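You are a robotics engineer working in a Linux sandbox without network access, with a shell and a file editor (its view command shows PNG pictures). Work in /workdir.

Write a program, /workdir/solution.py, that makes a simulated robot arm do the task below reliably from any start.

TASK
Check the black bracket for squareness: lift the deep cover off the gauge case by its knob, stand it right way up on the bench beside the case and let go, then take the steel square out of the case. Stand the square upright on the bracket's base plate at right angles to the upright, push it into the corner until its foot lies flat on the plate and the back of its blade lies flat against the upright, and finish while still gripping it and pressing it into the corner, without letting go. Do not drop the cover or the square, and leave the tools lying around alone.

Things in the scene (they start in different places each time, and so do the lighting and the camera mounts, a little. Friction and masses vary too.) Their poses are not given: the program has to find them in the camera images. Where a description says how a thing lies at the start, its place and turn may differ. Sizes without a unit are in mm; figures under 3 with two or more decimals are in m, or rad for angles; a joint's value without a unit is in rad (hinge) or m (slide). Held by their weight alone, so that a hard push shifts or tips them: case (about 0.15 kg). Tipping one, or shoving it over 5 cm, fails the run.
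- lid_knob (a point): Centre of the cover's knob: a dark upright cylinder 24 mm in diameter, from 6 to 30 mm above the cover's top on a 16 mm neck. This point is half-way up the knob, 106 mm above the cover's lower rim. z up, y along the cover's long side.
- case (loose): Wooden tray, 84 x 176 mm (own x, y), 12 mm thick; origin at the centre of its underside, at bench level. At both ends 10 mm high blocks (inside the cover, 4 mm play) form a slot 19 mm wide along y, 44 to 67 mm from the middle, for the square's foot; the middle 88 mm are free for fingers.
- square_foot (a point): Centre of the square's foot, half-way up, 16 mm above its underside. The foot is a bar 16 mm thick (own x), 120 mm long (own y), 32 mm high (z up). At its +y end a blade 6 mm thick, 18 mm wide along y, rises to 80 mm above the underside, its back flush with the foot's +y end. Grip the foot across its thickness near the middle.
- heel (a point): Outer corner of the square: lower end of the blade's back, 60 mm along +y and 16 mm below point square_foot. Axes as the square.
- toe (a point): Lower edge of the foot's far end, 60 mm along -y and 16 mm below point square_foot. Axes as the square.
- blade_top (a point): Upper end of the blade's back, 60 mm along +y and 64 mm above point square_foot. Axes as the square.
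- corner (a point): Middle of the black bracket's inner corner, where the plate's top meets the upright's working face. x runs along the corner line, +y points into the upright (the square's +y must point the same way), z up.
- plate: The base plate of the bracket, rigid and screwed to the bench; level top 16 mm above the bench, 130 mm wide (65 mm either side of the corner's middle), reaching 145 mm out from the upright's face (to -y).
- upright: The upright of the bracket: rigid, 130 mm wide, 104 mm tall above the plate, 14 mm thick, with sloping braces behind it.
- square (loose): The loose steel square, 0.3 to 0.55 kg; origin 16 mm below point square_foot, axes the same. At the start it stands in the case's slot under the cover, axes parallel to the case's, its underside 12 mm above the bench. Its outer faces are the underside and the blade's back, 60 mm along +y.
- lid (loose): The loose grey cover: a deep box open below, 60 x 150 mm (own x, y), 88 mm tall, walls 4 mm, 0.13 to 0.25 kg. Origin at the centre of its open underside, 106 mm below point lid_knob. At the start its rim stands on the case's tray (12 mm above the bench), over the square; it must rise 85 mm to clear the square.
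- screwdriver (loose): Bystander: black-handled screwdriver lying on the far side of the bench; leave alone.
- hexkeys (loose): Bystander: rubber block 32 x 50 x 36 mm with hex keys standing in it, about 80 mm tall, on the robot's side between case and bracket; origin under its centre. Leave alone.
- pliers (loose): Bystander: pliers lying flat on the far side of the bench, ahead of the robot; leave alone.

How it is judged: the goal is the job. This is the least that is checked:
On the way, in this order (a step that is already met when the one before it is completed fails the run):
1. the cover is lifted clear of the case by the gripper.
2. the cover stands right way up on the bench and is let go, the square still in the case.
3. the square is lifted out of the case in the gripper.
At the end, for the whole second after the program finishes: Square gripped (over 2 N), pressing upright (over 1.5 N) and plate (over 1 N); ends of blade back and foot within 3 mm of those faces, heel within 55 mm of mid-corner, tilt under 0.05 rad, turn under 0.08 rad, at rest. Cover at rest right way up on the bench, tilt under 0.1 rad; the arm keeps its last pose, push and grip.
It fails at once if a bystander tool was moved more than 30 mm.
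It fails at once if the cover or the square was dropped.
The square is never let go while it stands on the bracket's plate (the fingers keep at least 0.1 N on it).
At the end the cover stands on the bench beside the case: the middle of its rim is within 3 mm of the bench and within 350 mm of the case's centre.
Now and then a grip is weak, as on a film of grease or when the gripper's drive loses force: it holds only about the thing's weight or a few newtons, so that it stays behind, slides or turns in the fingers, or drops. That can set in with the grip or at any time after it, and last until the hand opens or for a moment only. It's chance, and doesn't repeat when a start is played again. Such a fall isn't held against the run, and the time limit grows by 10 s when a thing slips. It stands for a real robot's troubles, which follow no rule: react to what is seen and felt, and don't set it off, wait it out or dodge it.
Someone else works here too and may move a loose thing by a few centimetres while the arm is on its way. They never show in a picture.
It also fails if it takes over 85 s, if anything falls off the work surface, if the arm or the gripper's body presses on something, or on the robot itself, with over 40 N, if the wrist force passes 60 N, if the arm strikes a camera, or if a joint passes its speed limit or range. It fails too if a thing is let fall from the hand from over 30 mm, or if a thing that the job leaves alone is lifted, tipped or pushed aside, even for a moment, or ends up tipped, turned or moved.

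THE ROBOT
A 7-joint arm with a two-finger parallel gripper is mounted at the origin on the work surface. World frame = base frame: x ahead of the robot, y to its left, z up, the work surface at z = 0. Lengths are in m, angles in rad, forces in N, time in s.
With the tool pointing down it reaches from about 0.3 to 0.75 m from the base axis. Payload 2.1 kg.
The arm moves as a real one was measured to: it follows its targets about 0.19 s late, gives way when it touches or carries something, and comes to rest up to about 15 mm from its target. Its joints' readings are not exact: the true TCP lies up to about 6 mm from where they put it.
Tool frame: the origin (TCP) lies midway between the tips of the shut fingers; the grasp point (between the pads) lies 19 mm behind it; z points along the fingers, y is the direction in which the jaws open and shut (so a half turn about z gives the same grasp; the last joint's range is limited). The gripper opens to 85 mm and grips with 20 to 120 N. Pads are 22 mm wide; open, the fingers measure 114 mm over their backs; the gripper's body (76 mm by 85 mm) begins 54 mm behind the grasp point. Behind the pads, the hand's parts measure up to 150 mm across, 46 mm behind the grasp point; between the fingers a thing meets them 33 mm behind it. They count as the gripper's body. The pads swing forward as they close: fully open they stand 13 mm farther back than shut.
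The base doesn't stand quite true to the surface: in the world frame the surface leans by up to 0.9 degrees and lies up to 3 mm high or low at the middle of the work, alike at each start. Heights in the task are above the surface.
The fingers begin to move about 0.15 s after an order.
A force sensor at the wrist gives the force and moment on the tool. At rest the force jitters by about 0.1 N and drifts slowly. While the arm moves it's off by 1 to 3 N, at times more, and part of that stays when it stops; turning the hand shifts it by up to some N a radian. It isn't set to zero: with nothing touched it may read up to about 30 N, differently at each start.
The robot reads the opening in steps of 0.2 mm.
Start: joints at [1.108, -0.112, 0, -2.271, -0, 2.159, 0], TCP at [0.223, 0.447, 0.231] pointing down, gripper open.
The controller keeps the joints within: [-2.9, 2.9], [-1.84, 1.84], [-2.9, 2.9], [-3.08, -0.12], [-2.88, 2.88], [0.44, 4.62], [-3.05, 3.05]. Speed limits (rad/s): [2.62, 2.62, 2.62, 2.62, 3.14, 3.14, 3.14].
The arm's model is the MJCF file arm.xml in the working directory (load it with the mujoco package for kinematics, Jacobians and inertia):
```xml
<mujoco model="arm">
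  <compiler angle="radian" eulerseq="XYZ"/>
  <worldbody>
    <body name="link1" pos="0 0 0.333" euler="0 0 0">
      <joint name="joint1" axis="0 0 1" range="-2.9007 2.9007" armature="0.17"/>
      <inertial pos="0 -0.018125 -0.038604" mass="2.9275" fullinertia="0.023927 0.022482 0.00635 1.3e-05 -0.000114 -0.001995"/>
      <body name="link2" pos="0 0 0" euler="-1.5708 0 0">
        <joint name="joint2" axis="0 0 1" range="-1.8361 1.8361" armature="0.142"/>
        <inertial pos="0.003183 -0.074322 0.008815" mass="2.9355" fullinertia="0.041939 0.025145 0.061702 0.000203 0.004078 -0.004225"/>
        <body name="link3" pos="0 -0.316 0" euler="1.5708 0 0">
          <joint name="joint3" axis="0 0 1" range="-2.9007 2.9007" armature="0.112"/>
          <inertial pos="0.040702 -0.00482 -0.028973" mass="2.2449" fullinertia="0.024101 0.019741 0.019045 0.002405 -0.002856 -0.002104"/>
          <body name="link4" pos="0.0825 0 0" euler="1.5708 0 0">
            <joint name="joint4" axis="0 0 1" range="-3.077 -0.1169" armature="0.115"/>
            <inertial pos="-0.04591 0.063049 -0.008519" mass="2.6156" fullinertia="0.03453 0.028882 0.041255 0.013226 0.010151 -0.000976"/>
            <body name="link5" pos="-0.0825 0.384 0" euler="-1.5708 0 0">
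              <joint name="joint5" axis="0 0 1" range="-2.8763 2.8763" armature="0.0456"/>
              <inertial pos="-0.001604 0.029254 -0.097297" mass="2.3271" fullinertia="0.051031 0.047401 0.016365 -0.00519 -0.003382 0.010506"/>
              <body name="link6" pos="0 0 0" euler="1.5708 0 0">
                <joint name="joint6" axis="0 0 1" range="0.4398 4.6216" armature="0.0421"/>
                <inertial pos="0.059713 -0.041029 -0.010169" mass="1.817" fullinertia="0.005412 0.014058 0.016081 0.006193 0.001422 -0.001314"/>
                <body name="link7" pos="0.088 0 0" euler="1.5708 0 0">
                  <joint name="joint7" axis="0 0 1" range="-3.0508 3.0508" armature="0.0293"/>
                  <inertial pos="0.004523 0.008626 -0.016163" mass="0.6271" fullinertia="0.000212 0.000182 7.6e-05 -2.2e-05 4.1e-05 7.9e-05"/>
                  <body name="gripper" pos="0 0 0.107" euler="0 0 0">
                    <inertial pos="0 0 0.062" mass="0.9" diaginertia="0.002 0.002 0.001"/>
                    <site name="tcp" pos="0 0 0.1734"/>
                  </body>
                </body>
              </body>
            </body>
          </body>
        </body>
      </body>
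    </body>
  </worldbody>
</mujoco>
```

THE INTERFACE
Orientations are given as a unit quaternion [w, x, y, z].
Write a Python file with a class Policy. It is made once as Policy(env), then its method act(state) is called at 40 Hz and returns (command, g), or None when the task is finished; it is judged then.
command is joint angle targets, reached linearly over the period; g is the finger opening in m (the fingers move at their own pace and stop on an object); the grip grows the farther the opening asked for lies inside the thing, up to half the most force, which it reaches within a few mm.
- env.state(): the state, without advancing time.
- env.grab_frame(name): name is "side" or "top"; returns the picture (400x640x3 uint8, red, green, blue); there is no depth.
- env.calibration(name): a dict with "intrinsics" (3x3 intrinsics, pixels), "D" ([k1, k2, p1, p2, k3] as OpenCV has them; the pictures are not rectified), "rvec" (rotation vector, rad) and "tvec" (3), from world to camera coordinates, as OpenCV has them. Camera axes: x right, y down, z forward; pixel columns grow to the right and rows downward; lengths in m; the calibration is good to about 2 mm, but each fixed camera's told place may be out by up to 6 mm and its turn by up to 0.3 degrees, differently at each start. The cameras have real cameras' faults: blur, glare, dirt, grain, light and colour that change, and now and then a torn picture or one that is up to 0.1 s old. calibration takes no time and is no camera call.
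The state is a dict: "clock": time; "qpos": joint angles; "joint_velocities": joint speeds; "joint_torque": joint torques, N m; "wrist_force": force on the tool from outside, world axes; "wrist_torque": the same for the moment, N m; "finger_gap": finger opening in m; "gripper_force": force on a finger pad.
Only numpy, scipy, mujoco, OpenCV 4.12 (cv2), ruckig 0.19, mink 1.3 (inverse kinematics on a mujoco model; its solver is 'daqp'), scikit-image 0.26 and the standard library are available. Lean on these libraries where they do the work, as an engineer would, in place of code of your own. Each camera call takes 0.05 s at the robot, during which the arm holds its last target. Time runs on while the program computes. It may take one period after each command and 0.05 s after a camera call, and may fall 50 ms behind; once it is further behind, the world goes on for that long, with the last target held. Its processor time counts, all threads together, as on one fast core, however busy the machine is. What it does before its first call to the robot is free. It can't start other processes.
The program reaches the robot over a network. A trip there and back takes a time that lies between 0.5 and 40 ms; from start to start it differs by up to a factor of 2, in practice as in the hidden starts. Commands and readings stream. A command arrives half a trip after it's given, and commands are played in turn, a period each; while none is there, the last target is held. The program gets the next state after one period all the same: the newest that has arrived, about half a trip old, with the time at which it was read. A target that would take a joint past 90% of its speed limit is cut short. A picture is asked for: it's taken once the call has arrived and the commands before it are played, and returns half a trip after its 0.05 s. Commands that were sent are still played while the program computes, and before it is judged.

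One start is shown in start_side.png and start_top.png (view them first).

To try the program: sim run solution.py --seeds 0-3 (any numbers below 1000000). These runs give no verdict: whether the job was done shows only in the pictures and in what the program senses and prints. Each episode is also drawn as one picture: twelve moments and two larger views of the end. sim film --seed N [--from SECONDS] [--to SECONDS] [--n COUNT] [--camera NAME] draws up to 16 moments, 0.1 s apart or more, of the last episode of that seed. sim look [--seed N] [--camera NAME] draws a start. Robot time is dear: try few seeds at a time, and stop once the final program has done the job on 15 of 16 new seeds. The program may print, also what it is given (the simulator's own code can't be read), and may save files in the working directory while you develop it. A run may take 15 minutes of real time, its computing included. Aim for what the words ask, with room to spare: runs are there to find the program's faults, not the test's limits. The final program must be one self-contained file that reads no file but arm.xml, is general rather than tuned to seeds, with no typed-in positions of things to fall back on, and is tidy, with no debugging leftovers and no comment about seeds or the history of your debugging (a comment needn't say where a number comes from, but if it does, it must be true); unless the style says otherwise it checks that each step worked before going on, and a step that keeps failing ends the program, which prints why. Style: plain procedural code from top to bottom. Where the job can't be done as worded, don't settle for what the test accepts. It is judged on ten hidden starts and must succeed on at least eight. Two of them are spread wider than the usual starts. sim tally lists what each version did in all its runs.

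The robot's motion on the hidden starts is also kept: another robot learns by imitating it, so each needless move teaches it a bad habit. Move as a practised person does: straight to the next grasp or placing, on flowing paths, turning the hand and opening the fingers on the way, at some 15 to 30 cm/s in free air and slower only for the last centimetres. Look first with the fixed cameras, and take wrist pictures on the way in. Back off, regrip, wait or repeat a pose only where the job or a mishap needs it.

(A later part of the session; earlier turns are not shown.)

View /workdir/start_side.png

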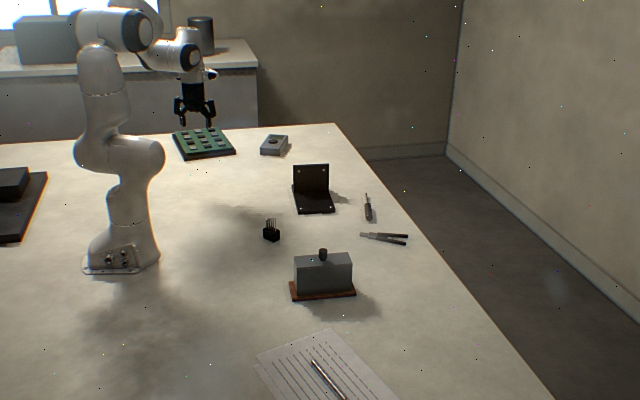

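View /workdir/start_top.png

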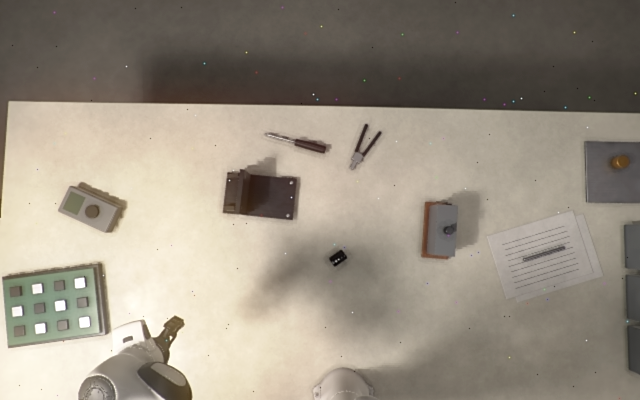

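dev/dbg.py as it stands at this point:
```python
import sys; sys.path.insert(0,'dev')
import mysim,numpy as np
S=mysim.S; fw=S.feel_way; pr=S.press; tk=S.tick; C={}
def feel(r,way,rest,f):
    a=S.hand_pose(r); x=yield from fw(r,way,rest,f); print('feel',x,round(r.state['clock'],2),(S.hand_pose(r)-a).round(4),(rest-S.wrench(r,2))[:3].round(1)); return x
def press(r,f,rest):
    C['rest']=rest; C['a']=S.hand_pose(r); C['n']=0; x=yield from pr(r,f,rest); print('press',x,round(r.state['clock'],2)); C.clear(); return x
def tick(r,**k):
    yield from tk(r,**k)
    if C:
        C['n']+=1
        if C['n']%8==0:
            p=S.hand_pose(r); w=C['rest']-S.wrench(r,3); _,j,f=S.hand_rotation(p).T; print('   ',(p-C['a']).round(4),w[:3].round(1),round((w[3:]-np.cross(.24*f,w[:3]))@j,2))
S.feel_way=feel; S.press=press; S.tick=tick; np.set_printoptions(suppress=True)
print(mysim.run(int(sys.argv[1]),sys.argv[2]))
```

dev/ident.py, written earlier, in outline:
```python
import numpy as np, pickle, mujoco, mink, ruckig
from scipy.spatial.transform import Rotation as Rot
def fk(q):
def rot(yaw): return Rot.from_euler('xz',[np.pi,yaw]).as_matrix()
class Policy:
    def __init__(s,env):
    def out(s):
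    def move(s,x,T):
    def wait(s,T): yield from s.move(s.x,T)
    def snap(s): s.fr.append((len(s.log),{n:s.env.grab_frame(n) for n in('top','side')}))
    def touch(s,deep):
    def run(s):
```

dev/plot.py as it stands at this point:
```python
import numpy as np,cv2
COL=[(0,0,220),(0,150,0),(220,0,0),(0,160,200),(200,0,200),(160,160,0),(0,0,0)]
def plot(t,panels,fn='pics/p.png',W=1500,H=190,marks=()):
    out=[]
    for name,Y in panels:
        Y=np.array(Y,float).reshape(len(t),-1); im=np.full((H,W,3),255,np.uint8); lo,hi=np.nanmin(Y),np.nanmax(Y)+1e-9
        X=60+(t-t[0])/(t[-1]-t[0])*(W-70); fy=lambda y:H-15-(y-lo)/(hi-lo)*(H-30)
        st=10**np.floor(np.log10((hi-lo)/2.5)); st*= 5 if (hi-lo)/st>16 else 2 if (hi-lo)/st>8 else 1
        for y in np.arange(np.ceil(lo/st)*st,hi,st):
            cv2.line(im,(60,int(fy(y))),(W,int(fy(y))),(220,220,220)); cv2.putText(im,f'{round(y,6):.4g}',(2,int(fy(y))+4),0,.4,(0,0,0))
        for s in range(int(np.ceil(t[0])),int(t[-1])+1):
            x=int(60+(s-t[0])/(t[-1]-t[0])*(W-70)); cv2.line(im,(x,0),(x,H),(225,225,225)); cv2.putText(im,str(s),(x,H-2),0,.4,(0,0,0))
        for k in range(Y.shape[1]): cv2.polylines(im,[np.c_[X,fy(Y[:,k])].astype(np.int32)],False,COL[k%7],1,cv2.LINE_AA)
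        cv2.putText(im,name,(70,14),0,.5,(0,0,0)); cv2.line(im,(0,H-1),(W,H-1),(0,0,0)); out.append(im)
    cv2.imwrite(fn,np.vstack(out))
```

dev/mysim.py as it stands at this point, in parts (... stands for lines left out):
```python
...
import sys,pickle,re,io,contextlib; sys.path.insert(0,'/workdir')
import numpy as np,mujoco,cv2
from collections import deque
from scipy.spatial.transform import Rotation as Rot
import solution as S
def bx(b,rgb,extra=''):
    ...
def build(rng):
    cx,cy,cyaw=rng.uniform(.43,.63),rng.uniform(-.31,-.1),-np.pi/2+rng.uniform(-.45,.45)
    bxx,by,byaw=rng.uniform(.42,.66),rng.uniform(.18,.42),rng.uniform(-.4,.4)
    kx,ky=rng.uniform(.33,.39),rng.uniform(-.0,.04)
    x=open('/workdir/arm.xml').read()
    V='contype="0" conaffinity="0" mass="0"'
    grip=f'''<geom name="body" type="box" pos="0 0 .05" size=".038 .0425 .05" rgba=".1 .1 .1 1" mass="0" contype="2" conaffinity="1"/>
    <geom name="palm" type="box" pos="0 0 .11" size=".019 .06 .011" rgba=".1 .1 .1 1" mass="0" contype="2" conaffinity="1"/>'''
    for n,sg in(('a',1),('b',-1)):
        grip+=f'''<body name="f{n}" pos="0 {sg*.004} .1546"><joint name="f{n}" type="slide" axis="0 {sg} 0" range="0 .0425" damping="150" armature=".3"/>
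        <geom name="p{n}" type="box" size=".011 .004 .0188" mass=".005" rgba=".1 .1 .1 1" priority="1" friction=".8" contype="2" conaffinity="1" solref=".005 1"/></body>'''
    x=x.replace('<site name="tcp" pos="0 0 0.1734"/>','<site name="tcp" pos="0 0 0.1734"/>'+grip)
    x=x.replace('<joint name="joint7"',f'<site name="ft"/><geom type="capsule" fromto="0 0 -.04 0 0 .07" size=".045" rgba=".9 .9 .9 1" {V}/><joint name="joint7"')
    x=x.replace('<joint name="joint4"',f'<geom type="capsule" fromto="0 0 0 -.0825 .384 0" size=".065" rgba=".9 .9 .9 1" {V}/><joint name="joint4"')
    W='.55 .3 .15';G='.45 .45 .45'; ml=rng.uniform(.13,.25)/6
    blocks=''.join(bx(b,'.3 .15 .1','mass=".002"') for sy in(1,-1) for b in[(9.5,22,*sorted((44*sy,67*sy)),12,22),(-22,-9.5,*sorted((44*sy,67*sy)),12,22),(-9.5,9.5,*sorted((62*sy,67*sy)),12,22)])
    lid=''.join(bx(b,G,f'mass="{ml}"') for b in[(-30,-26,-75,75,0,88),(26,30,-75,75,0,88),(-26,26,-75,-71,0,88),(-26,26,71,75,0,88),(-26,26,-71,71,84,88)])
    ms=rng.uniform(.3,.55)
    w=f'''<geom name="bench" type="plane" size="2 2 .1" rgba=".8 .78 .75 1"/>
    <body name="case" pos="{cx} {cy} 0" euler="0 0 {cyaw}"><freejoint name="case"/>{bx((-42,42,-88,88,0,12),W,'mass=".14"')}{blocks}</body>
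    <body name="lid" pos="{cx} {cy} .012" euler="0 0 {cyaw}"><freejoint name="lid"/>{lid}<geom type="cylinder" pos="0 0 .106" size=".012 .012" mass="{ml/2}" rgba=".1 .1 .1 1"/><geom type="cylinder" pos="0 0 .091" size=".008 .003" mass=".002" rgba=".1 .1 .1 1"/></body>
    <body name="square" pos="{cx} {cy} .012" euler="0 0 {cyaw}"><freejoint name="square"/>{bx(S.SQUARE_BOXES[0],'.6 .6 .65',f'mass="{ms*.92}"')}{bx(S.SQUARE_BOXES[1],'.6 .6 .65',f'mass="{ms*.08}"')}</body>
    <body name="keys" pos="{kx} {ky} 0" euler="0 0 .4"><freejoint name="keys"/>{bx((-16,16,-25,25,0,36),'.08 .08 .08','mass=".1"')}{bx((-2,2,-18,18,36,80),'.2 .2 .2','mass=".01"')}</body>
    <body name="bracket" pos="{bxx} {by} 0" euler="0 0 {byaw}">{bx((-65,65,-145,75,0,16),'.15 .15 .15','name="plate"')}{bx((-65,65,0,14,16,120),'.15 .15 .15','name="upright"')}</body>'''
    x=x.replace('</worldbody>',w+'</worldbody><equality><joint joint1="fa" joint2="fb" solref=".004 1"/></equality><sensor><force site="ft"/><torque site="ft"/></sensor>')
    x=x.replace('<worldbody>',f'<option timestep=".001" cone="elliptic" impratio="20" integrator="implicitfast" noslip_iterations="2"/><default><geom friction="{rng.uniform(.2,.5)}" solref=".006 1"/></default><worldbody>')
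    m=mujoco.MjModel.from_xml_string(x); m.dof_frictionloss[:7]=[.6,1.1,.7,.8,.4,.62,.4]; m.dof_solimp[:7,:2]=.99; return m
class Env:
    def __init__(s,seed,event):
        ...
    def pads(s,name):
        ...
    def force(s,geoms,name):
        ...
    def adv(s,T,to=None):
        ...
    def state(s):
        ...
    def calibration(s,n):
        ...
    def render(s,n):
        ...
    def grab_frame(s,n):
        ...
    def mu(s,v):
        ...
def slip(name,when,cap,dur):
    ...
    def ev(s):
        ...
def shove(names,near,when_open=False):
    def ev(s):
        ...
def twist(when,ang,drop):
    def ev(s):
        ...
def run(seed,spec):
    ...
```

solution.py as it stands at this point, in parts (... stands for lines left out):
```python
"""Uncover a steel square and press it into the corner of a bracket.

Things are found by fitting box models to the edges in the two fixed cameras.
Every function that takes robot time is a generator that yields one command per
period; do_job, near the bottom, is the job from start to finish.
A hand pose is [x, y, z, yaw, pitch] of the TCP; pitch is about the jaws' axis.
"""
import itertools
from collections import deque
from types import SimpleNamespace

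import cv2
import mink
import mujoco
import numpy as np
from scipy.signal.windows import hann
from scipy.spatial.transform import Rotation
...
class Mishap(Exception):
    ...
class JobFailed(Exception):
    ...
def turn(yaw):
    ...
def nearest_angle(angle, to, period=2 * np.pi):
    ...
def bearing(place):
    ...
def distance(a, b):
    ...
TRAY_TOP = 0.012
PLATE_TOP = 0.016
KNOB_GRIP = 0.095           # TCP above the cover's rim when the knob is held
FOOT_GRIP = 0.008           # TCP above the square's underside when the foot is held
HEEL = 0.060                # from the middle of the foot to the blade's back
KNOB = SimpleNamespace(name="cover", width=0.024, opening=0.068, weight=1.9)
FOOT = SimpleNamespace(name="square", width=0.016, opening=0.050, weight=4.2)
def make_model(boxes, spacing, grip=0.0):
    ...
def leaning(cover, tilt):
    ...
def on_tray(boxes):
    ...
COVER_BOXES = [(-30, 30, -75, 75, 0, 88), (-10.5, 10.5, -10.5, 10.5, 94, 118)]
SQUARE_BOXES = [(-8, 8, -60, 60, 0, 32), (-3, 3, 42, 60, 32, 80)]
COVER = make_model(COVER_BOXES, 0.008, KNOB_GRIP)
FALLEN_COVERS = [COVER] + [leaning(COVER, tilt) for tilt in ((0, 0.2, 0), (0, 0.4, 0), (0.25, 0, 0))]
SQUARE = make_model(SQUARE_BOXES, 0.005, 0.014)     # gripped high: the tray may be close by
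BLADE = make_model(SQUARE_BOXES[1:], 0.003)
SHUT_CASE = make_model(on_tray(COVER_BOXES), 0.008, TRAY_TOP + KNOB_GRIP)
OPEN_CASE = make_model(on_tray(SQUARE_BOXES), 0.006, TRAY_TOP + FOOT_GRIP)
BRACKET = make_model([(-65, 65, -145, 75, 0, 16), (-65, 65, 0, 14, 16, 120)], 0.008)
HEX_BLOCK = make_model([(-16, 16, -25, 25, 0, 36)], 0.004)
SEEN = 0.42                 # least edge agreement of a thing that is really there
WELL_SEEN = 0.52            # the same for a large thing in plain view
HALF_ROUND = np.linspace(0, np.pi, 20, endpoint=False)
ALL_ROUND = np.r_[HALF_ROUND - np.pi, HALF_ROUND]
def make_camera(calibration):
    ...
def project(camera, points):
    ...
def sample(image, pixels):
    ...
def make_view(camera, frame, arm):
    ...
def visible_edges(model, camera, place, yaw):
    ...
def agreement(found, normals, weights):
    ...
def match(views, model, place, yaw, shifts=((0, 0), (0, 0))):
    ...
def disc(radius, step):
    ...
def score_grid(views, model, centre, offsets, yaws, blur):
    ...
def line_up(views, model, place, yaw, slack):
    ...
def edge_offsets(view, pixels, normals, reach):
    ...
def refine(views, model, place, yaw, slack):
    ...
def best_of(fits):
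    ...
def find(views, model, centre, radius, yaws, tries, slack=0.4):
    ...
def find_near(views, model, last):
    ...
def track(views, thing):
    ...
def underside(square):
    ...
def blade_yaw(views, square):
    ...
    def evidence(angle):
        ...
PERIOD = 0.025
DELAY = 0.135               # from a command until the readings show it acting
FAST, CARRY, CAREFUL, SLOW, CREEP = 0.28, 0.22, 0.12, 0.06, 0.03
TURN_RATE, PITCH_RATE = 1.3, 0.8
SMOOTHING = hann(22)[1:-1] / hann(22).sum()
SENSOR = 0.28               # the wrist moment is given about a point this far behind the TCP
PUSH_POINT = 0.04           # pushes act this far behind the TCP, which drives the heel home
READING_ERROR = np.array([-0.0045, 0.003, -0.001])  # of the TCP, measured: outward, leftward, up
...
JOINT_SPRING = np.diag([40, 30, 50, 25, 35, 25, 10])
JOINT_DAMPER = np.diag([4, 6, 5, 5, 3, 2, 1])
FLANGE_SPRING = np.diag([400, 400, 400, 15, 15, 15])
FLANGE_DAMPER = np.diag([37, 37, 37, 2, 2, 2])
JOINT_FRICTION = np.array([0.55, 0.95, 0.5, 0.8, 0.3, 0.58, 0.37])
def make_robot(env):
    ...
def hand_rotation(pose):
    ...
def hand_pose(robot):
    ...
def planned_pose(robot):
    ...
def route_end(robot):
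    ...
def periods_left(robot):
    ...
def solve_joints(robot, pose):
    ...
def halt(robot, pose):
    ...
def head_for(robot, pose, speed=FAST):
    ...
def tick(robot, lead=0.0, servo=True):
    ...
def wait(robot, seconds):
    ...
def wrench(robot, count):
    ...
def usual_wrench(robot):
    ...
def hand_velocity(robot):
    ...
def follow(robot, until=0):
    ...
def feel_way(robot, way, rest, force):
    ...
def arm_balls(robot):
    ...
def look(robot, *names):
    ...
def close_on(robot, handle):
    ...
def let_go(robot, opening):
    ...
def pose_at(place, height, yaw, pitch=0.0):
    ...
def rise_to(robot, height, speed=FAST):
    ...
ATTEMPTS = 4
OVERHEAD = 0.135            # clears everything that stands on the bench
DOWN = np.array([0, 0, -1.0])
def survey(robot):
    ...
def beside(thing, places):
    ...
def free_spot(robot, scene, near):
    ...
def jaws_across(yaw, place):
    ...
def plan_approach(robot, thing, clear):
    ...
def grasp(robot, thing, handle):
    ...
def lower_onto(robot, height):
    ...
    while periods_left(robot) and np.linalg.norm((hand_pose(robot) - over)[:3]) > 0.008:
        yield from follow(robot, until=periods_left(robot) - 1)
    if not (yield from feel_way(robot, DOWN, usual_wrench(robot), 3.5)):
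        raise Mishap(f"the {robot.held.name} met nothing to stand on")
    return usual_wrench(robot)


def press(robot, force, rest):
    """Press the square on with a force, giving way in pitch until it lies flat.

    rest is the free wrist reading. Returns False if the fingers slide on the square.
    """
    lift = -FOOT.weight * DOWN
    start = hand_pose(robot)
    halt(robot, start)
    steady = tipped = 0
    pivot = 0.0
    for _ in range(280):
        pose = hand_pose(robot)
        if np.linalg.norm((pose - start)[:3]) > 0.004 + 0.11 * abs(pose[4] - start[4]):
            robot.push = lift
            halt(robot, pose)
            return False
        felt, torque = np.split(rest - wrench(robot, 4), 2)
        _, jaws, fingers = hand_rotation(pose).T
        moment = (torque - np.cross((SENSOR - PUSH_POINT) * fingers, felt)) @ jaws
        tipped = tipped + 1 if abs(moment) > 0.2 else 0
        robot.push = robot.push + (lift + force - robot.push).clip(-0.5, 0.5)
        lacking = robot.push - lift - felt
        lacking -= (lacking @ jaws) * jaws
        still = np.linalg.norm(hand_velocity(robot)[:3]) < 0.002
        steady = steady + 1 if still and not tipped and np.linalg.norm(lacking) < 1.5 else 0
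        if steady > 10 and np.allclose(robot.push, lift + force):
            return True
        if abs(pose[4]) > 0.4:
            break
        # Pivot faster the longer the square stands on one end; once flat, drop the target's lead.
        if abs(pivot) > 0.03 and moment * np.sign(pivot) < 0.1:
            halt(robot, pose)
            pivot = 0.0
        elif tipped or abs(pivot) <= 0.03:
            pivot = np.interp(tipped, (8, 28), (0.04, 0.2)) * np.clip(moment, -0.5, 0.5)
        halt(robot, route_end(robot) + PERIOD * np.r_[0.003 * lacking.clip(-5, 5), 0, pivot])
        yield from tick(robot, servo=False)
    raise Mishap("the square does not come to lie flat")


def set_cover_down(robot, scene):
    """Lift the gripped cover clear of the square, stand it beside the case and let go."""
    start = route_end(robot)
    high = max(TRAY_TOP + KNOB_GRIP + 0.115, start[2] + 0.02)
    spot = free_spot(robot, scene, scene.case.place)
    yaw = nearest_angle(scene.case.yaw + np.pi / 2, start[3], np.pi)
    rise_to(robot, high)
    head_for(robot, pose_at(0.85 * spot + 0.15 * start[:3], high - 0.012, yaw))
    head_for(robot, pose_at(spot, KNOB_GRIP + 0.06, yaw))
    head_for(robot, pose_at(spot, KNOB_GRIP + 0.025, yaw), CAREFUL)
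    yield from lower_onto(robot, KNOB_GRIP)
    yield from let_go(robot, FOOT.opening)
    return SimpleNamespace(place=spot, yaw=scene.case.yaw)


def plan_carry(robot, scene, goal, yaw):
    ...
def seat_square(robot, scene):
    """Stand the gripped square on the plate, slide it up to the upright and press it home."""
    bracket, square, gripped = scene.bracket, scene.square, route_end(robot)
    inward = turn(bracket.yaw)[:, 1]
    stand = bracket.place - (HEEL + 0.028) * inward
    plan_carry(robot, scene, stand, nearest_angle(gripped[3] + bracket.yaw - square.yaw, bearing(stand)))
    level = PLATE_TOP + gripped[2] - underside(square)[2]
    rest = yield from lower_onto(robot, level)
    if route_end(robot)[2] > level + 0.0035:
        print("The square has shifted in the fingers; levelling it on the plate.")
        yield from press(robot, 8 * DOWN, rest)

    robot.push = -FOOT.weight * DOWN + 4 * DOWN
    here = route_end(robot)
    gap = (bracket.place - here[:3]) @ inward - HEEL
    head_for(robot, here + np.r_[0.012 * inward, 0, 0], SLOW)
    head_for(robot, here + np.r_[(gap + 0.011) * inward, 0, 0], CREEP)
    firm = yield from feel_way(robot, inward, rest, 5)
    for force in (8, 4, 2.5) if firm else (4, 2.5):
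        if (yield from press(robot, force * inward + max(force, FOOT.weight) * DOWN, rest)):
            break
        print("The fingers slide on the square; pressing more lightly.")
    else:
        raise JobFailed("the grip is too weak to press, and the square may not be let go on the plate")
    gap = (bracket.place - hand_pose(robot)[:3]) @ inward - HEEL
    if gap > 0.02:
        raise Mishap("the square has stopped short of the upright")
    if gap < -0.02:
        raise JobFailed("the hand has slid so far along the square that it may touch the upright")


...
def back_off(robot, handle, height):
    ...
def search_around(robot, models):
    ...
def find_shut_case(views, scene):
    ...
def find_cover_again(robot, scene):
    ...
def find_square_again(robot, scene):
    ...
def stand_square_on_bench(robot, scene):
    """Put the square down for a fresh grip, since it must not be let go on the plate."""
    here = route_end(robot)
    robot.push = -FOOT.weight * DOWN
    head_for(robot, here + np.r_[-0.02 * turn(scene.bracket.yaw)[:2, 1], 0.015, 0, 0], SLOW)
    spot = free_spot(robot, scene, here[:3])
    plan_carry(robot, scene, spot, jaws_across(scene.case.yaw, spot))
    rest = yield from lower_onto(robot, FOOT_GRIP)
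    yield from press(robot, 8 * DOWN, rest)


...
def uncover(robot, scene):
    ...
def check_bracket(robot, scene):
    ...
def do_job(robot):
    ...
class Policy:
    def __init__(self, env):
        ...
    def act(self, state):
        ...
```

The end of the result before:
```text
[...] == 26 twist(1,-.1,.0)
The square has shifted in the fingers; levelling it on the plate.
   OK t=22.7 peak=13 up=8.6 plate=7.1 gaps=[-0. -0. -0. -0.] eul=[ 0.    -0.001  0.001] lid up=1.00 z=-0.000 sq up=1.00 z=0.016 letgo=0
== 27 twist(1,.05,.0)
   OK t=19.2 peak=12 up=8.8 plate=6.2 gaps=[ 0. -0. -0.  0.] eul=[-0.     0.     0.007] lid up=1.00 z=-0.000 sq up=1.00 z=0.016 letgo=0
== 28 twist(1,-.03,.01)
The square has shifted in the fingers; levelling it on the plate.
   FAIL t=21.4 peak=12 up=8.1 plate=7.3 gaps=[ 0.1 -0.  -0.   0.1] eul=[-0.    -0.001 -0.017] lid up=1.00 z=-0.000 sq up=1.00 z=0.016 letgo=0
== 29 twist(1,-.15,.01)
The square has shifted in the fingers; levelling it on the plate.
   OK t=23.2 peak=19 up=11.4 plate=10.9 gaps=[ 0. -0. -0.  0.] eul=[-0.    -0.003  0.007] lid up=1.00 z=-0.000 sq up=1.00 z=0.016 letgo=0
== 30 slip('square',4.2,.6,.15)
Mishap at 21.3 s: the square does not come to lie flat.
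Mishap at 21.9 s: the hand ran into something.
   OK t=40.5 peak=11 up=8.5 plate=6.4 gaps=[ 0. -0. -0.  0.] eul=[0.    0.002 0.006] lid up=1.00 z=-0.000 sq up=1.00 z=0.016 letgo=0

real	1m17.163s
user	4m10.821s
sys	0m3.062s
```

```bash
cd /workdir; export OPENBLAS_NUM_THREADS=1; (python dev/dbg.py 25 - | head -32)> /tmp/a & (python dev/dbg.py 19 "twist(1,-.35,.005)" | head -42) > /tmp/b & (python dev/dbg.py 30 "slip('square',4.2,.6,.15)" | head -22) > /tmp/c ; wait; cat /tmp/a /tmp/b /tmp/c
```

View /workdir/pics/my_28.png

```text
== 25 -
feel True 7.08 [ 0.002  -0.0023 -0.0359  0.0003  0.0014] [  4.9  -6.8 -24.2]
feel True 14.67 [-0.0005 -0.0005 -0.0362 -0.0029 -0.0005] [  4.3   0.8 -14.8]
feel True 15.87 [ 0.0072  0.0271 -0.     -0.0019  0.0013] [ 0.9  5.9 -4.4]
    [ 0.     -0.     -0.     -0.0018  0.0012] [ 1.5  3.4 -6.5] -0.03
    [ 0.     -0.     -0.     -0.0019  0.001 ] [  2.2   6.  -10.1] 0.27
    [ 0.0001  0.     -0.     -0.0018  0.0008] [  3.8   9.3 -10.8] 0.26
    [ 0.      0.     -0.     -0.0018  0.0008] [ 0.1  9.5 -6.3] 0.35
    [ 0.      0.     -0.     -0.0004  0.0017] [-2.5  9.3 -4. ] 0.18
    [ 0.     -0.     -0.0001  0.0012  0.0047] [ 0.2  8.8 -5.5] -0.3
    [ 0.0001 -0.     -0.0001  0.0008  0.0044] [ 1.4  9.4 -9.3] 0.4
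    [ 0.0001  0.     -0.0001  0.0001  0.0041] [ 1.5  9.1 -9. ] 0.24
    [ 0.      0.     -0.0001  0.0001  0.0041] [ 3.   8.8 -9.9] 0.27
    [ 0.      0.     -0.0001  0.0006  0.0043] [-0.2  9.4 -6.8] 0.23
    [ 0.     -0.     -0.0001  0.0015  0.007 ] [ 2.   7.8 -6.6] -0.45
    [-0.     -0.     -0.0001  0.0011  0.0071] [ 0.8  9.4 -7.8] 0.38
    [ 0.      0.     -0.0001  0.0002  0.0067] [-0.7  8.7 -6.2] 0.28
    [ 0.      0.     -0.0001  0.0002  0.0067] [ 0.7  9.1 -7.7] 0.28
    [ 0.      0.     -0.0001  0.0002  0.0068] [ 0.7  8.9 -7.6] 0.22
    [-0.      0.     -0.0002  0.0015  0.0089] [ 1.   8.1 -7.6] -0.3
    [-0.     -0.     -0.0002  0.0012  0.0099] [ 0.9  9.4 -7.9] 0.27
    [-0.      0.     -0.0002  0.0008  0.0097] [ 1.1  9.3 -8.7] 0.33
    [-0.      0.     -0.0002  0.0008  0.0097] [  4.7   8.7 -11.1] 0.29
    [-0.      0.     -0.0002  0.0009  0.0098] [ 3.1  8.1 -7.4] 0.18
    [-0.0001  0.     -0.0002  0.0019  0.0109] [ 1.5  8.  -6. ] -0.06
    [-0.0001  0.     -0.0002  0.0014  0.0121] [  5.    8.7 -10.8] 0.14
    [-0.0002  0.     -0.0002  0.0015  0.0122] [  5.1   8.8 -11.5] 0.25
    [-0.0002  0.0001 -0.0002  0.0015  0.0122] [ 2.1  8.6 -8.3] 0.32
    [-0.0002  0.0001 -0.0002  0.0015  0.0124] [ 1.5  8.5 -6.7] 0.23
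    [-0.0002  0.0001 -0.0002  0.0019  0.0128] [-0.4  8.8 -5.5] 0.2
    [-0.0002  0.0001 -0.0002  0.0023  0.0136] [ 2.5  8.3 -8.4] 0.05
    [-0.0003  0.0001 -0.0003  0.0025  0.0144] [ 2.5  8.2 -8.4] 0.04
== 19 twist(1,-.35,.005)
feel True 6.45 [ 0.0029 -0.0014 -0.0342  0.0009 -0.0002] [  4.4  -3.4 -12.6]
feel True 11.77 [-0.0033  0.0052 -0.0123  0.0342 -0.0019] [  7.4   1.6 -17. ]
The square has shifted in the fingers; levelling it on the plate.
    [-0.     -0.     -0.0001 -0.0021 -0.0011] [ 0.8  1.1 -3.4] -0.06
    [-0.0002  0.0002 -0.0001 -0.0013 -0.0015] [-2.9  0.5 -3.7] -0.04
    [-0.0002  0.0001 -0.0002 -0.0008 -0.0024] [-1.8  1.2 -6.8] -0.15
    [-0.0002  0.     -0.0004  0.0001 -0.0035] [-0.4  1.5 -8.3] -0.26
    [-0.0002 -0.0001 -0.0005 -0.0007 -0.0053] [-3.2 -0.1 -4.9] -0.14
    [-0.0003 -0.0002 -0.0007 -0.0015 -0.0072] [-0.4  0.8 -7.8] -0.31
    [-0.0003 -0.0004 -0.0008 -0.0007 -0.0093] [-0.6  0.8 -8.3] -0.34
    [-0.0003 -0.0005 -0.0011 -0.0013 -0.0124] [ 0.8  0.7 -8.4] -0.32
    [-0.0003 -0.0007 -0.0014 -0.0019 -0.0162] [-0.6  0.3 -7.8] -0.3
    [-0.0002 -0.0009 -0.0016 -0.0014 -0.0188] [ 0.7  0.7 -8.7] -0.35
    [-0.0003 -0.0011 -0.0019 -0.0029 -0.0233] [-3.3 -0.2 -5.4] -0.18
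    [-0.0003 -0.0014 -0.0024 -0.0042 -0.0318] [-0.2  0.3 -7.2] -0.26
    [-0.0002 -0.0018 -0.0029 -0.0037 -0.0401] [-0.7  0.3 -7.6] -0.31
    [-0.0001 -0.0019 -0.0031 -0.0026 -0.0433] [-0.6  0.3 -7.8] -0.25
    [-0.0001 -0.0021 -0.0033 -0.0021 -0.046 ] [-0.7  0.4 -7.5] -0.28
    [-0.0001 -0.0022 -0.0036 -0.0016 -0.0485] [-0.6  0.4 -7.9] -0.29
    [-0.     -0.0023 -0.0038 -0.0011 -0.0508] [-0.9  0.1 -7.8] -0.26
    [ 0.     -0.0025 -0.004  -0.0007 -0.0531] [-0.8  0.2 -8. ] -0.28
    [ 0.     -0.0026 -0.0042 -0.0009 -0.0556] [ 0.5  0.6 -8.5] -0.32
    [-0.     -0.0029 -0.0045 -0.0023 -0.0604] [-0.8  0.3 -7.3] -0.27
    [-0.     -0.0032 -0.005  -0.0043 -0.0683] [-2.  -0.4 -6.7] -0.22
    [ 0.     -0.0033 -0.0052 -0.0028 -0.0715] [-0.7  0.1 -7.8] -0.23
    [ 0.0001 -0.0034 -0.0054 -0.0021 -0.0737] [-2.1 -0.4 -6.7] -0.18
    [ 0.     -0.0036 -0.0057 -0.0042 -0.0769] [-0.8  0.1 -7.2] -0.29
    [ 0.     -0.0038 -0.0059 -0.0035 -0.0796] [-0.7 -0.1 -7.6] -0.22
    [ 0.0001 -0.0039 -0.0061 -0.0028 -0.0825] [-2.4 -0.2 -7. ] -0.2
    [ 0.0001 -0.0041 -0.0065 -0.0034 -0.0876] [-3.9 -0.5 -6.4] -0.18
    [ 0.0002 -0.0042 -0.0067 -0.0017 -0.0907] [-2.4 -0.  -7.5] -0.24
    [ 0.0003 -0.0044 -0.0069 -0.0007 -0.0928] [ 0.7  0.8 -8.7] -0.35
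    [ 0.0002 -0.0045 -0.0072 -0.0026 -0.0965] [-0.8  0.2 -7.6] -0.25
    [ 0.0001 -0.0048 -0.0077 -0.0052 -0.1034] [-2.1 -0.5 -6.3] -0.15
    [ 0.0001 -0.0051 -0.0082 -0.0053 -0.1113] [-2.3 -0.1 -7. ] -0.2
    [ 0.0003 -0.0053 -0.0087 -0.0032 -0.1189] [ 0.7  1.1 -8.6] -0.37
    [ 0.0004 -0.0054 -0.009  -0.0018 -0.1227] [-0.7  0.2 -8.1] -0.22
    [ 0.0003 -0.0056 -0.0093 -0.0033 -0.1267] [-2.3 -0.3 -6.9] -0.19
Mishap at 18.8 s: the square does not come to lie flat.
    [ 0.0005 -0.0059 -0.0094 -0.0013 -0.1292] [-0.2 -1.  -2.8] 0.03
    [ 0.0014 -0.011  -0.0095  0.007  -0.1306] [-0.  -2.  -4.1] -0.24
== 30 slip('square',4.2,.6,.15)
feel True 6.65 [ 0.0023 -0.0022 -0.0335  0.0001 -0.0009] [-0.4 -1.6 -8.1]
feel True 13.2 [ 0.0027  0.0033 -0.0359  0.0204 -0.0012] [ 1.3  1.  -4.2]
feel True 14.25 [-0.0079  0.0242 -0.     -0.0006  0.0008] [-2.4  6.  -4.5]
    [-0.0001 -0.     -0.     -0.0029  0.0005] [-1.7  2.3 -5.5] -0.01
    [-0.0002 -0.     -0.0001 -0.0028  0.0005] [-4.9  4.8 -7.7] 0.28
    [-0.0002 -0.     -0.0001 -0.0028  0.0005] [-3.7  8.8 -8.1] 0.29
    [-0.0002  0.     -0.0001 -0.0027  0.0005] [-5.9  8.3 -6.8] 0.32
    [-0.0002  0.     -0.0001 -0.0023  0.0008] [-4.1  8.  -7.9] 0.23
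    [-0.0002 -0.     -0.0001 -0.0016  0.0028] [-5.2  7.3 -7.1] -0.28
    [-0.0003 -0.     -0.0001 -0.0017  0.003 ] [  0.1   9.  -10.2] 0.25
    [-0.0003 -0.     -0.0001 -0.0017  0.003 ] [ 0.   8.8 -9.9] 0.28
    [-0.0003 -0.     -0.0001 -0.0016  0.003 ] [-0.3  8.5 -9.3] 0.31
    [-0.0003 -0.     -0.0001 -0.0015  0.003 ] [-2.6  8.3 -7.7] 0.28
    [-0.0004 -0.0001 -0.0001 -0.0018  0.0049] [-3.8  7.7 -7.1] -0.32
    [-0.0005 -0.0001 -0.0001 -0.0022  0.0055] [-3.7  8.1 -8.1] 0.26
    [-0.0005 -0.0001 -0.0001 -0.0022  0.0055] [-3.6  8.1 -8.3] 0.31
    [-0.0005 -0.0001 -0.0001 -0.0021  0.0054] [-5.6  7.4 -6.9] 0.37
    [-0.0005 -0.0001 -0.0001 -0.0021  0.0054] [-2.4  8.4 -8.3] 0.3
    [-0.0005 -0.0001 -0.0001 -0.0017  0.0068] [-4.   7.4 -6.9] -0.2
    [-0.0006 -0.0001 -0.0002 -0.0022  0.0078] [-1.9  8.8 -9.3] 0.19
    [-0.0006 -0.0001 -0.0002 -0.0022  0.0077] [-1.7  8.3 -9.3] 0.3
```

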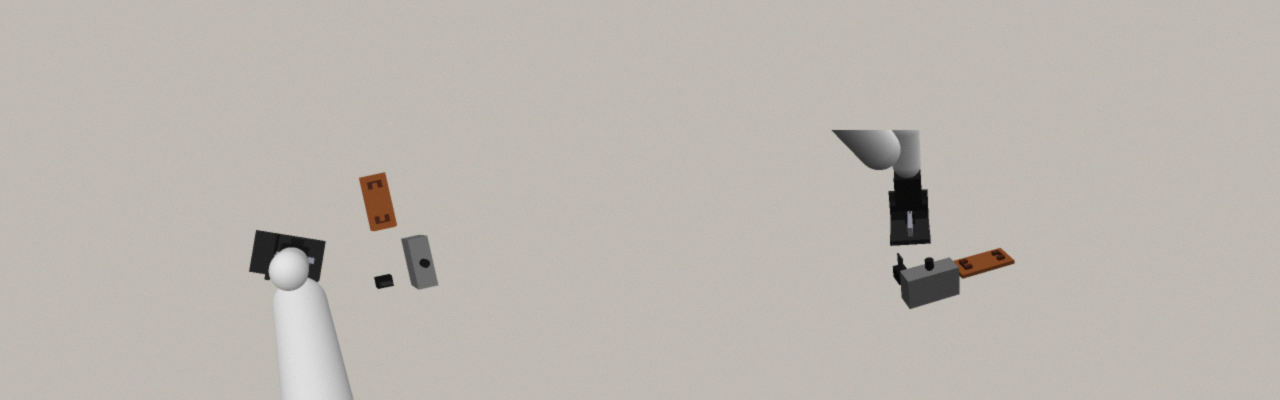

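```bash
cd /workdir; cat > dev/a6.py <<'E'
import sys,pickle; sys.path.insert(0,'dev')
from ident import *; from plot import plot
Pn=[]
for s in sys.argv[1:]:
    L=pickle.load(open(f'data/r{s}.pkl','rb'))['log']; A=lambda k:np.array([l[k] for l in L])
    W=np.c_[A('wrist_force'),A('wrist_torque')]; P=[fk(q) for q in A('qpos')]; p=np.array([a for a,b in P]); t=A('clock'); v=np.gradient(p,t,axis=0)
    i=np.where((p[:,2]<.05)&(v[:,2]<-.022))[0][-1]; w=np.median(W[i-18:i+2],0)-W
    m=np.array([(x[3:]-np.cross(.24*R[:,2],x[:3]))@R[:,1] for x,(a,R) in zip(w,P)]); m=np.convolve(m,np.ones(4)/4)[:len(m)]
    pit=np.array([Rot.from_matrix(R).as_euler('xyz')[1] for a,R in P]); fin=np.array([x[:3]@R[:,0] for x,(a,R) in zip(w,P)])
    tt=np.arange(-.3,5.5,.025); I=lambda y:np.interp(tt,t-t[i],y)
    Pn.append((s,np.c_[I(m).clip(-.8,.8),I(pit)*10,I(A('x')[:,4])*10,I(fin).clip(0,20)/20,I(w[:,2]).clip(-16,0)/20]))
plot(tt,Pn)
E
python dev/a6.py 21 26 20 22 23 27 12
```

View /workdir/pics/p.png

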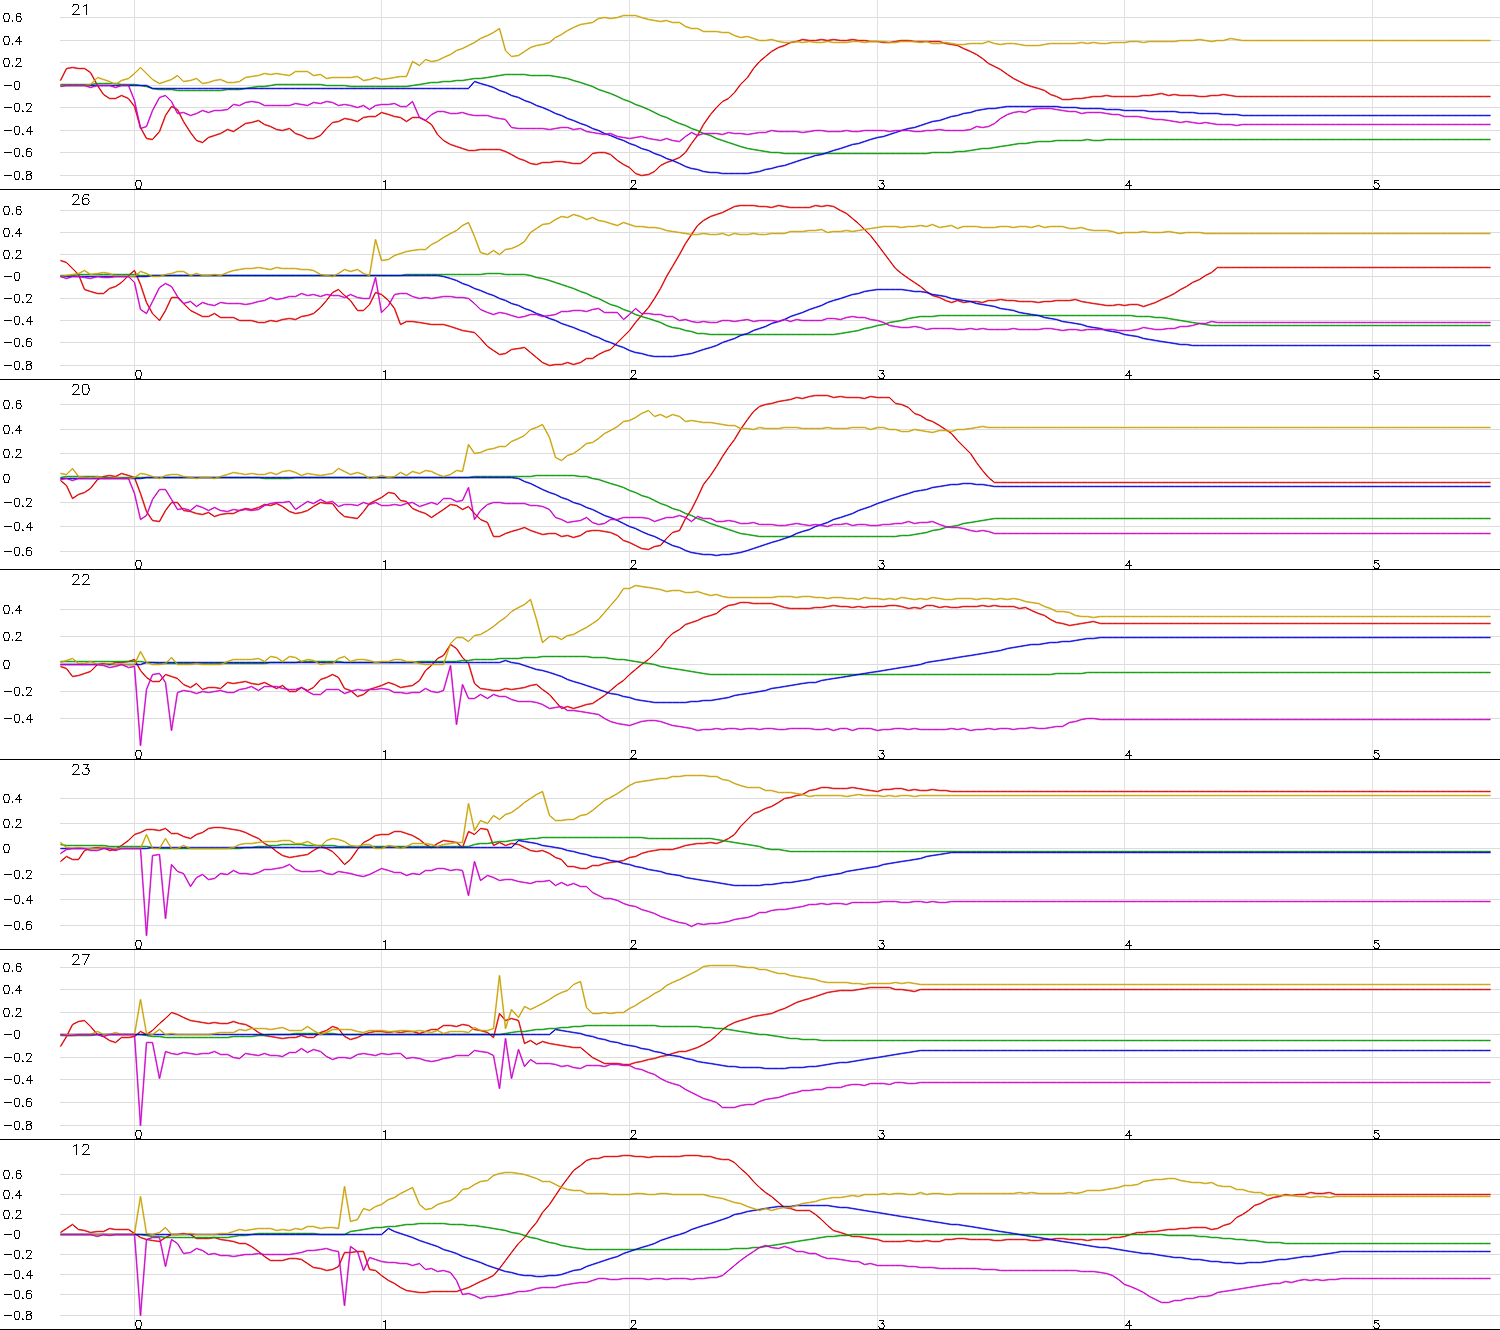

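```bash
cd /workdir; export OPENBLAS_NUM_THREADS=1; python - <<'E'
s=open('solution.py').read()
def rep(a,b,n=1):
    global s
    assert s.count(a)==n,(a,s.count(a)); s=s.replace(a,b)
a=s.index('def press('); b=s.index('def set_cover_down')
s=s[:a]+'''def press(robot, force, rest):
    """Press the square on with a force, pivoting the hand until the square lies flat.

    rest is the free wrist reading. Returns False if the fingers slide on the square.
    """
    lift = -FOOT.weight * DOWN
    start = hand_pose(robot)
    halt(robot, start)
    steady, last_tip, rate, top_rate = 0, 0, 0.03, 0.11
    for _ in range(300):
        pose = hand_pose(robot)
        if np.linalg.norm((pose - start)[:3]) > 0.004 + 0.11 * abs(pose[4] - start[4]):
            robot.push = lift
            halt(robot, pose)
            return False
        felt, torque = np.split(rest - wrench(robot, 4), 2)
        _, jaws, fingers = hand_rotation(pose).T
        moment = (torque - np.cross((SENSOR - PUSH_POINT) * fingers, felt)) @ jaws
        tip = np.sign(moment) if abs(moment) > 0.3 else 0
        lacking = robot.push - lift - felt
        lacking -= (lacking @ jaws) * jaws
        still = np.linalg.norm(hand_velocity(robot)[:3]) < 0.002
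        pressing = np.allclose(robot.push, lift + force) and np.linalg.norm(lacking) < 1.5
        steady = steady + 1 if still and pressing and not tip else 0
        if steady > 8:
            return True
        if abs(pose[4]) > 0.4:
            break
        # Pivot ever faster while the square stands on one end, but slowly once it has passed flat.
        if tip * last_tip < 0:
            top_rate = 0.03
        rate, last_tip = min(rate + 0.002 * abs(tip), top_rate), tip or last_tip
        robot.push = robot.push + (lift + force - robot.push).clip(-0.6, 0.6)
        halt(robot, route_end(robot) + PERIOD * np.r_[0.0025 * lacking.clip(-5, 5), 0, rate * tip])
        yield from tick(robot, servo=False)
    raise Mishap("the square does not come to lie flat")


def level(robot, rest):
    """Press a square that may have turned in the fingers flat onto what it stands on."""
    for _ in range(3):
        if (yield from press(robot, 12 * DOWN, rest)):
            return


'''+s[b:]
rep('''    level = PLATE_TOP + gripped[2] - underside(square)[2]
    rest = yield from lower_onto(robot, level)
    if route_end(robot)[2] > level + 0.0035:''','''    height = PLATE_TOP + gripped[2] - underside(square)[2]
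    rest = yield from lower_onto(robot, height)
    if route_end(robot)[2] > height + 0.0035:''')
rep("        yield from press(robot, 8 * DOWN, rest)\n","        yield from level(robot, rest)\n")
rep('''    rest = yield from lower_onto(robot, FOOT_GRIP)
    yield from press(robot, 8 * DOWN, rest)
''','''    rest = yield from lower_onto(robot, FOOT_GRIP)
    with contextlib.suppress(Mishap):       # it rights itself when let go
        yield from level(robot, rest)
''')
rep("import itertools\n","import contextlib\nimport itertools\n")
open('solution.py','w').write(s)
E
sed -i 's/rng.uniform(.18,.42),rng/rng.uniform(.23,.42),rng/' dev/mysim.py
time python dev/mysim.py 15 "slip('square',0,1.5,99)" "slip('square',3.3,.6,99)" "slip('square',3.8,1.,99)" "twist(1,-.2,.005)" "twist(1,-.35,.005)" "twist(1,.15,.01)" "twist(1,-.05,.0)" "twist(1,-.5,.0)" - - - "twist(1,-.1,.0)" "twist(1,.05,.0)" "twist(1,-.03,.01)" "twist(1,-.15,.01)" "slip('square',4.2,.6,.15)"
```

```text
== 15 slip('square',0,1.5,99)
The square has shifted in the fingers; levelling it on the plate.
The fingers slide on the square; pressing more lightly.
   OK t=23.7 peak=15 up=3.1 plate=3.9 gaps=[0.1 0.  0.  0.1] eul=[ 0.    -0.002  0.011] lid up=1.00 z=-0.000 sq up=1.00 z=0.016 letgo=0
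== 16 slip('square',3.3,.6,99)
Mishap at 12.8 s: the square slipped out of the fingers.
The square has been moved; following it.
The square has been moved; following it.
Mishap at 19.4 s: the hand ran into something.
The square has been moved; following it.
The square has been moved; following it.
   FAIL t=32.2 peak=28 up=4.0 plate=4.8 gaps=[-0. -0. -0. -0.] eul=[ 0.     0.002 -0.   ] lid up=1.00 z=-0.000 sq up=1.00 z=0.016 letgo=1
== 17 slip('square',3.8,1.,99)
The fingers slide on the square; pressing more lightly.
The fingers slide on the square; pressing more lightly.
Giving up: the grip is too weak to press, and the square may not be let go on the plate
   FAIL t=17.8 peak=12 up=0.0 plate=0.6 gaps=[ 0.1  0.  -0.   0.1] eul=[0.    0.001 0.016] lid up=1.00 z=-0.000 sq up=1.00 z=0.016 letgo=0
== 18 twist(1,-.2,.005)
The square has shifted in the fingers; levelling it on the plate.
   OK t=21.0 peak=14 up=6.7 plate=6.8 gaps=[-0.  0. -0. -0.] eul=[ 0.    -0.006 -0.001] lid up=1.00 z=-0.000 sq up=1.00 z=0.016 letgo=0
== 19 twist(1,-.35,.005)
The square has shifted in the fingers; levelling it on the plate.
   OK t=23.0 peak=19 up=4.9 plate=7.7 gaps=[ 0.1 -0.  -0.   0.1] eul=[-0.     0.001  0.02 ] lid up=1.00 z=-0.000 sq up=1.00 z=0.016 letgo=0
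== 20 twist(1,.15,.01)
The square has shifted in the fingers; levelling it on the plate.
   OK t=18.4 peak=15 up=8.0 plate=10.5 gaps=[ 0. -0. -0. -0.] eul=[-0.     0.003  0.004] lid up=1.00 z=-0.000 sq up=1.00 z=0.016 letgo=0
== 21 twist(1,-.05,.0)
   OK t=17.3 peak=13 up=7.5 plate=8.3 gaps=[-0.  0.  0. -0.] eul=[0.    0.007 0.001] lid up=1.00 z=-0.000 sq up=1.00 z=0.016 letgo=0
== 22 twist(1,-.5,.0)
The square has shifted in the fingers; levelling it on the plate.
Mishap at 17.7 s: the square does not come to lie flat.
   OK t=34.8 peak=14 up=8.6 plate=7.2 gaps=[-0. -0. -0. -0.] eul=[0.    0.    0.001] lid up=1.00 z=-0.000 sq up=1.00 z=0.016 letgo=0
== 23 -
   OK t=15.8 peak=15 up=7.6 plate=7.8 gaps=[ 0. -0. -0.  0.] eul=[0.    0.002 0.005] lid up=1.00 z=-0.000 sq up=1.00 z=0.016 letgo=0
== 24 -
   OK t=16.1 peak=18 up=7.3 plate=8.5 gaps=[-0. -0. -0. -0.] eul=[0.    0.003 0.002] lid up=1.00 z=-0.000 sq up=1.00 z=0.016 letgo=0
== 25 -
   OK t=17.6 peak=17 up=8.0 plate=7.6 gaps=[-0. -0. -0. -0.] eul=[ 0.     0.002 -0.   ] lid up=1.00 z=-0.000 sq up=1.00 z=0.016 letgo=0
== 26 twist(1,-.1,.0)
The square has shifted in the fingers; levelling it on the plate.
   OK t=22.3 peak=12 up=7.5 plate=8.7 gaps=[-0. -0. -0. -0.] eul=[-0.     0.005  0.001] lid up=1.00 z=-0.000 sq up=1.00 z=0.016 letgo=0
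== 27 twist(1,.05,.0)
   OK t=17.6 peak=12 up=7.0 plate=5.7 gaps=[ 0. -0. -0.  0.] eul=[-0.    -0.001  0.006] lid up=1.00 z=-0.000 sq up=1.00 z=0.016 letgo=0
== 28 twist(1,-.03,.01)
The square has shifted in the fingers; levelling it on the plate.
   OK t=18.6 peak=15 up=9.4 plate=10.7 gaps=[ 0. -0. -0. -0.] eul=[-0.     0.     0.004] lid up=1.00 z=-0.000 sq up=1.00 z=0.016 letgo=0
== 29 twist(1,-.15,.01)
The square has shifted in the fingers; levelling it on the plate.
   OK t=21.3 peak=19 up=11.3 plate=10.1 gaps=[-0. -0. -0. -0.] eul=[ 0.    -0.007  0.001] lid up=1.00 z=-0.000 sq up=1.00 z=0.016 letgo=0
== 30 slip('square',4.2,.6,.15)
   OK t=16.0 peak=11 up=9.3 plate=7.2 gaps=[-0. -0. -0. -0.] eul=[0.    0.002 0.004] lid up=1.00 z=-0.000 sq up=1.00 z=0.016 letgo=0

real	1m0.850s
user	3m32.586s
sys	0m3.534s
```

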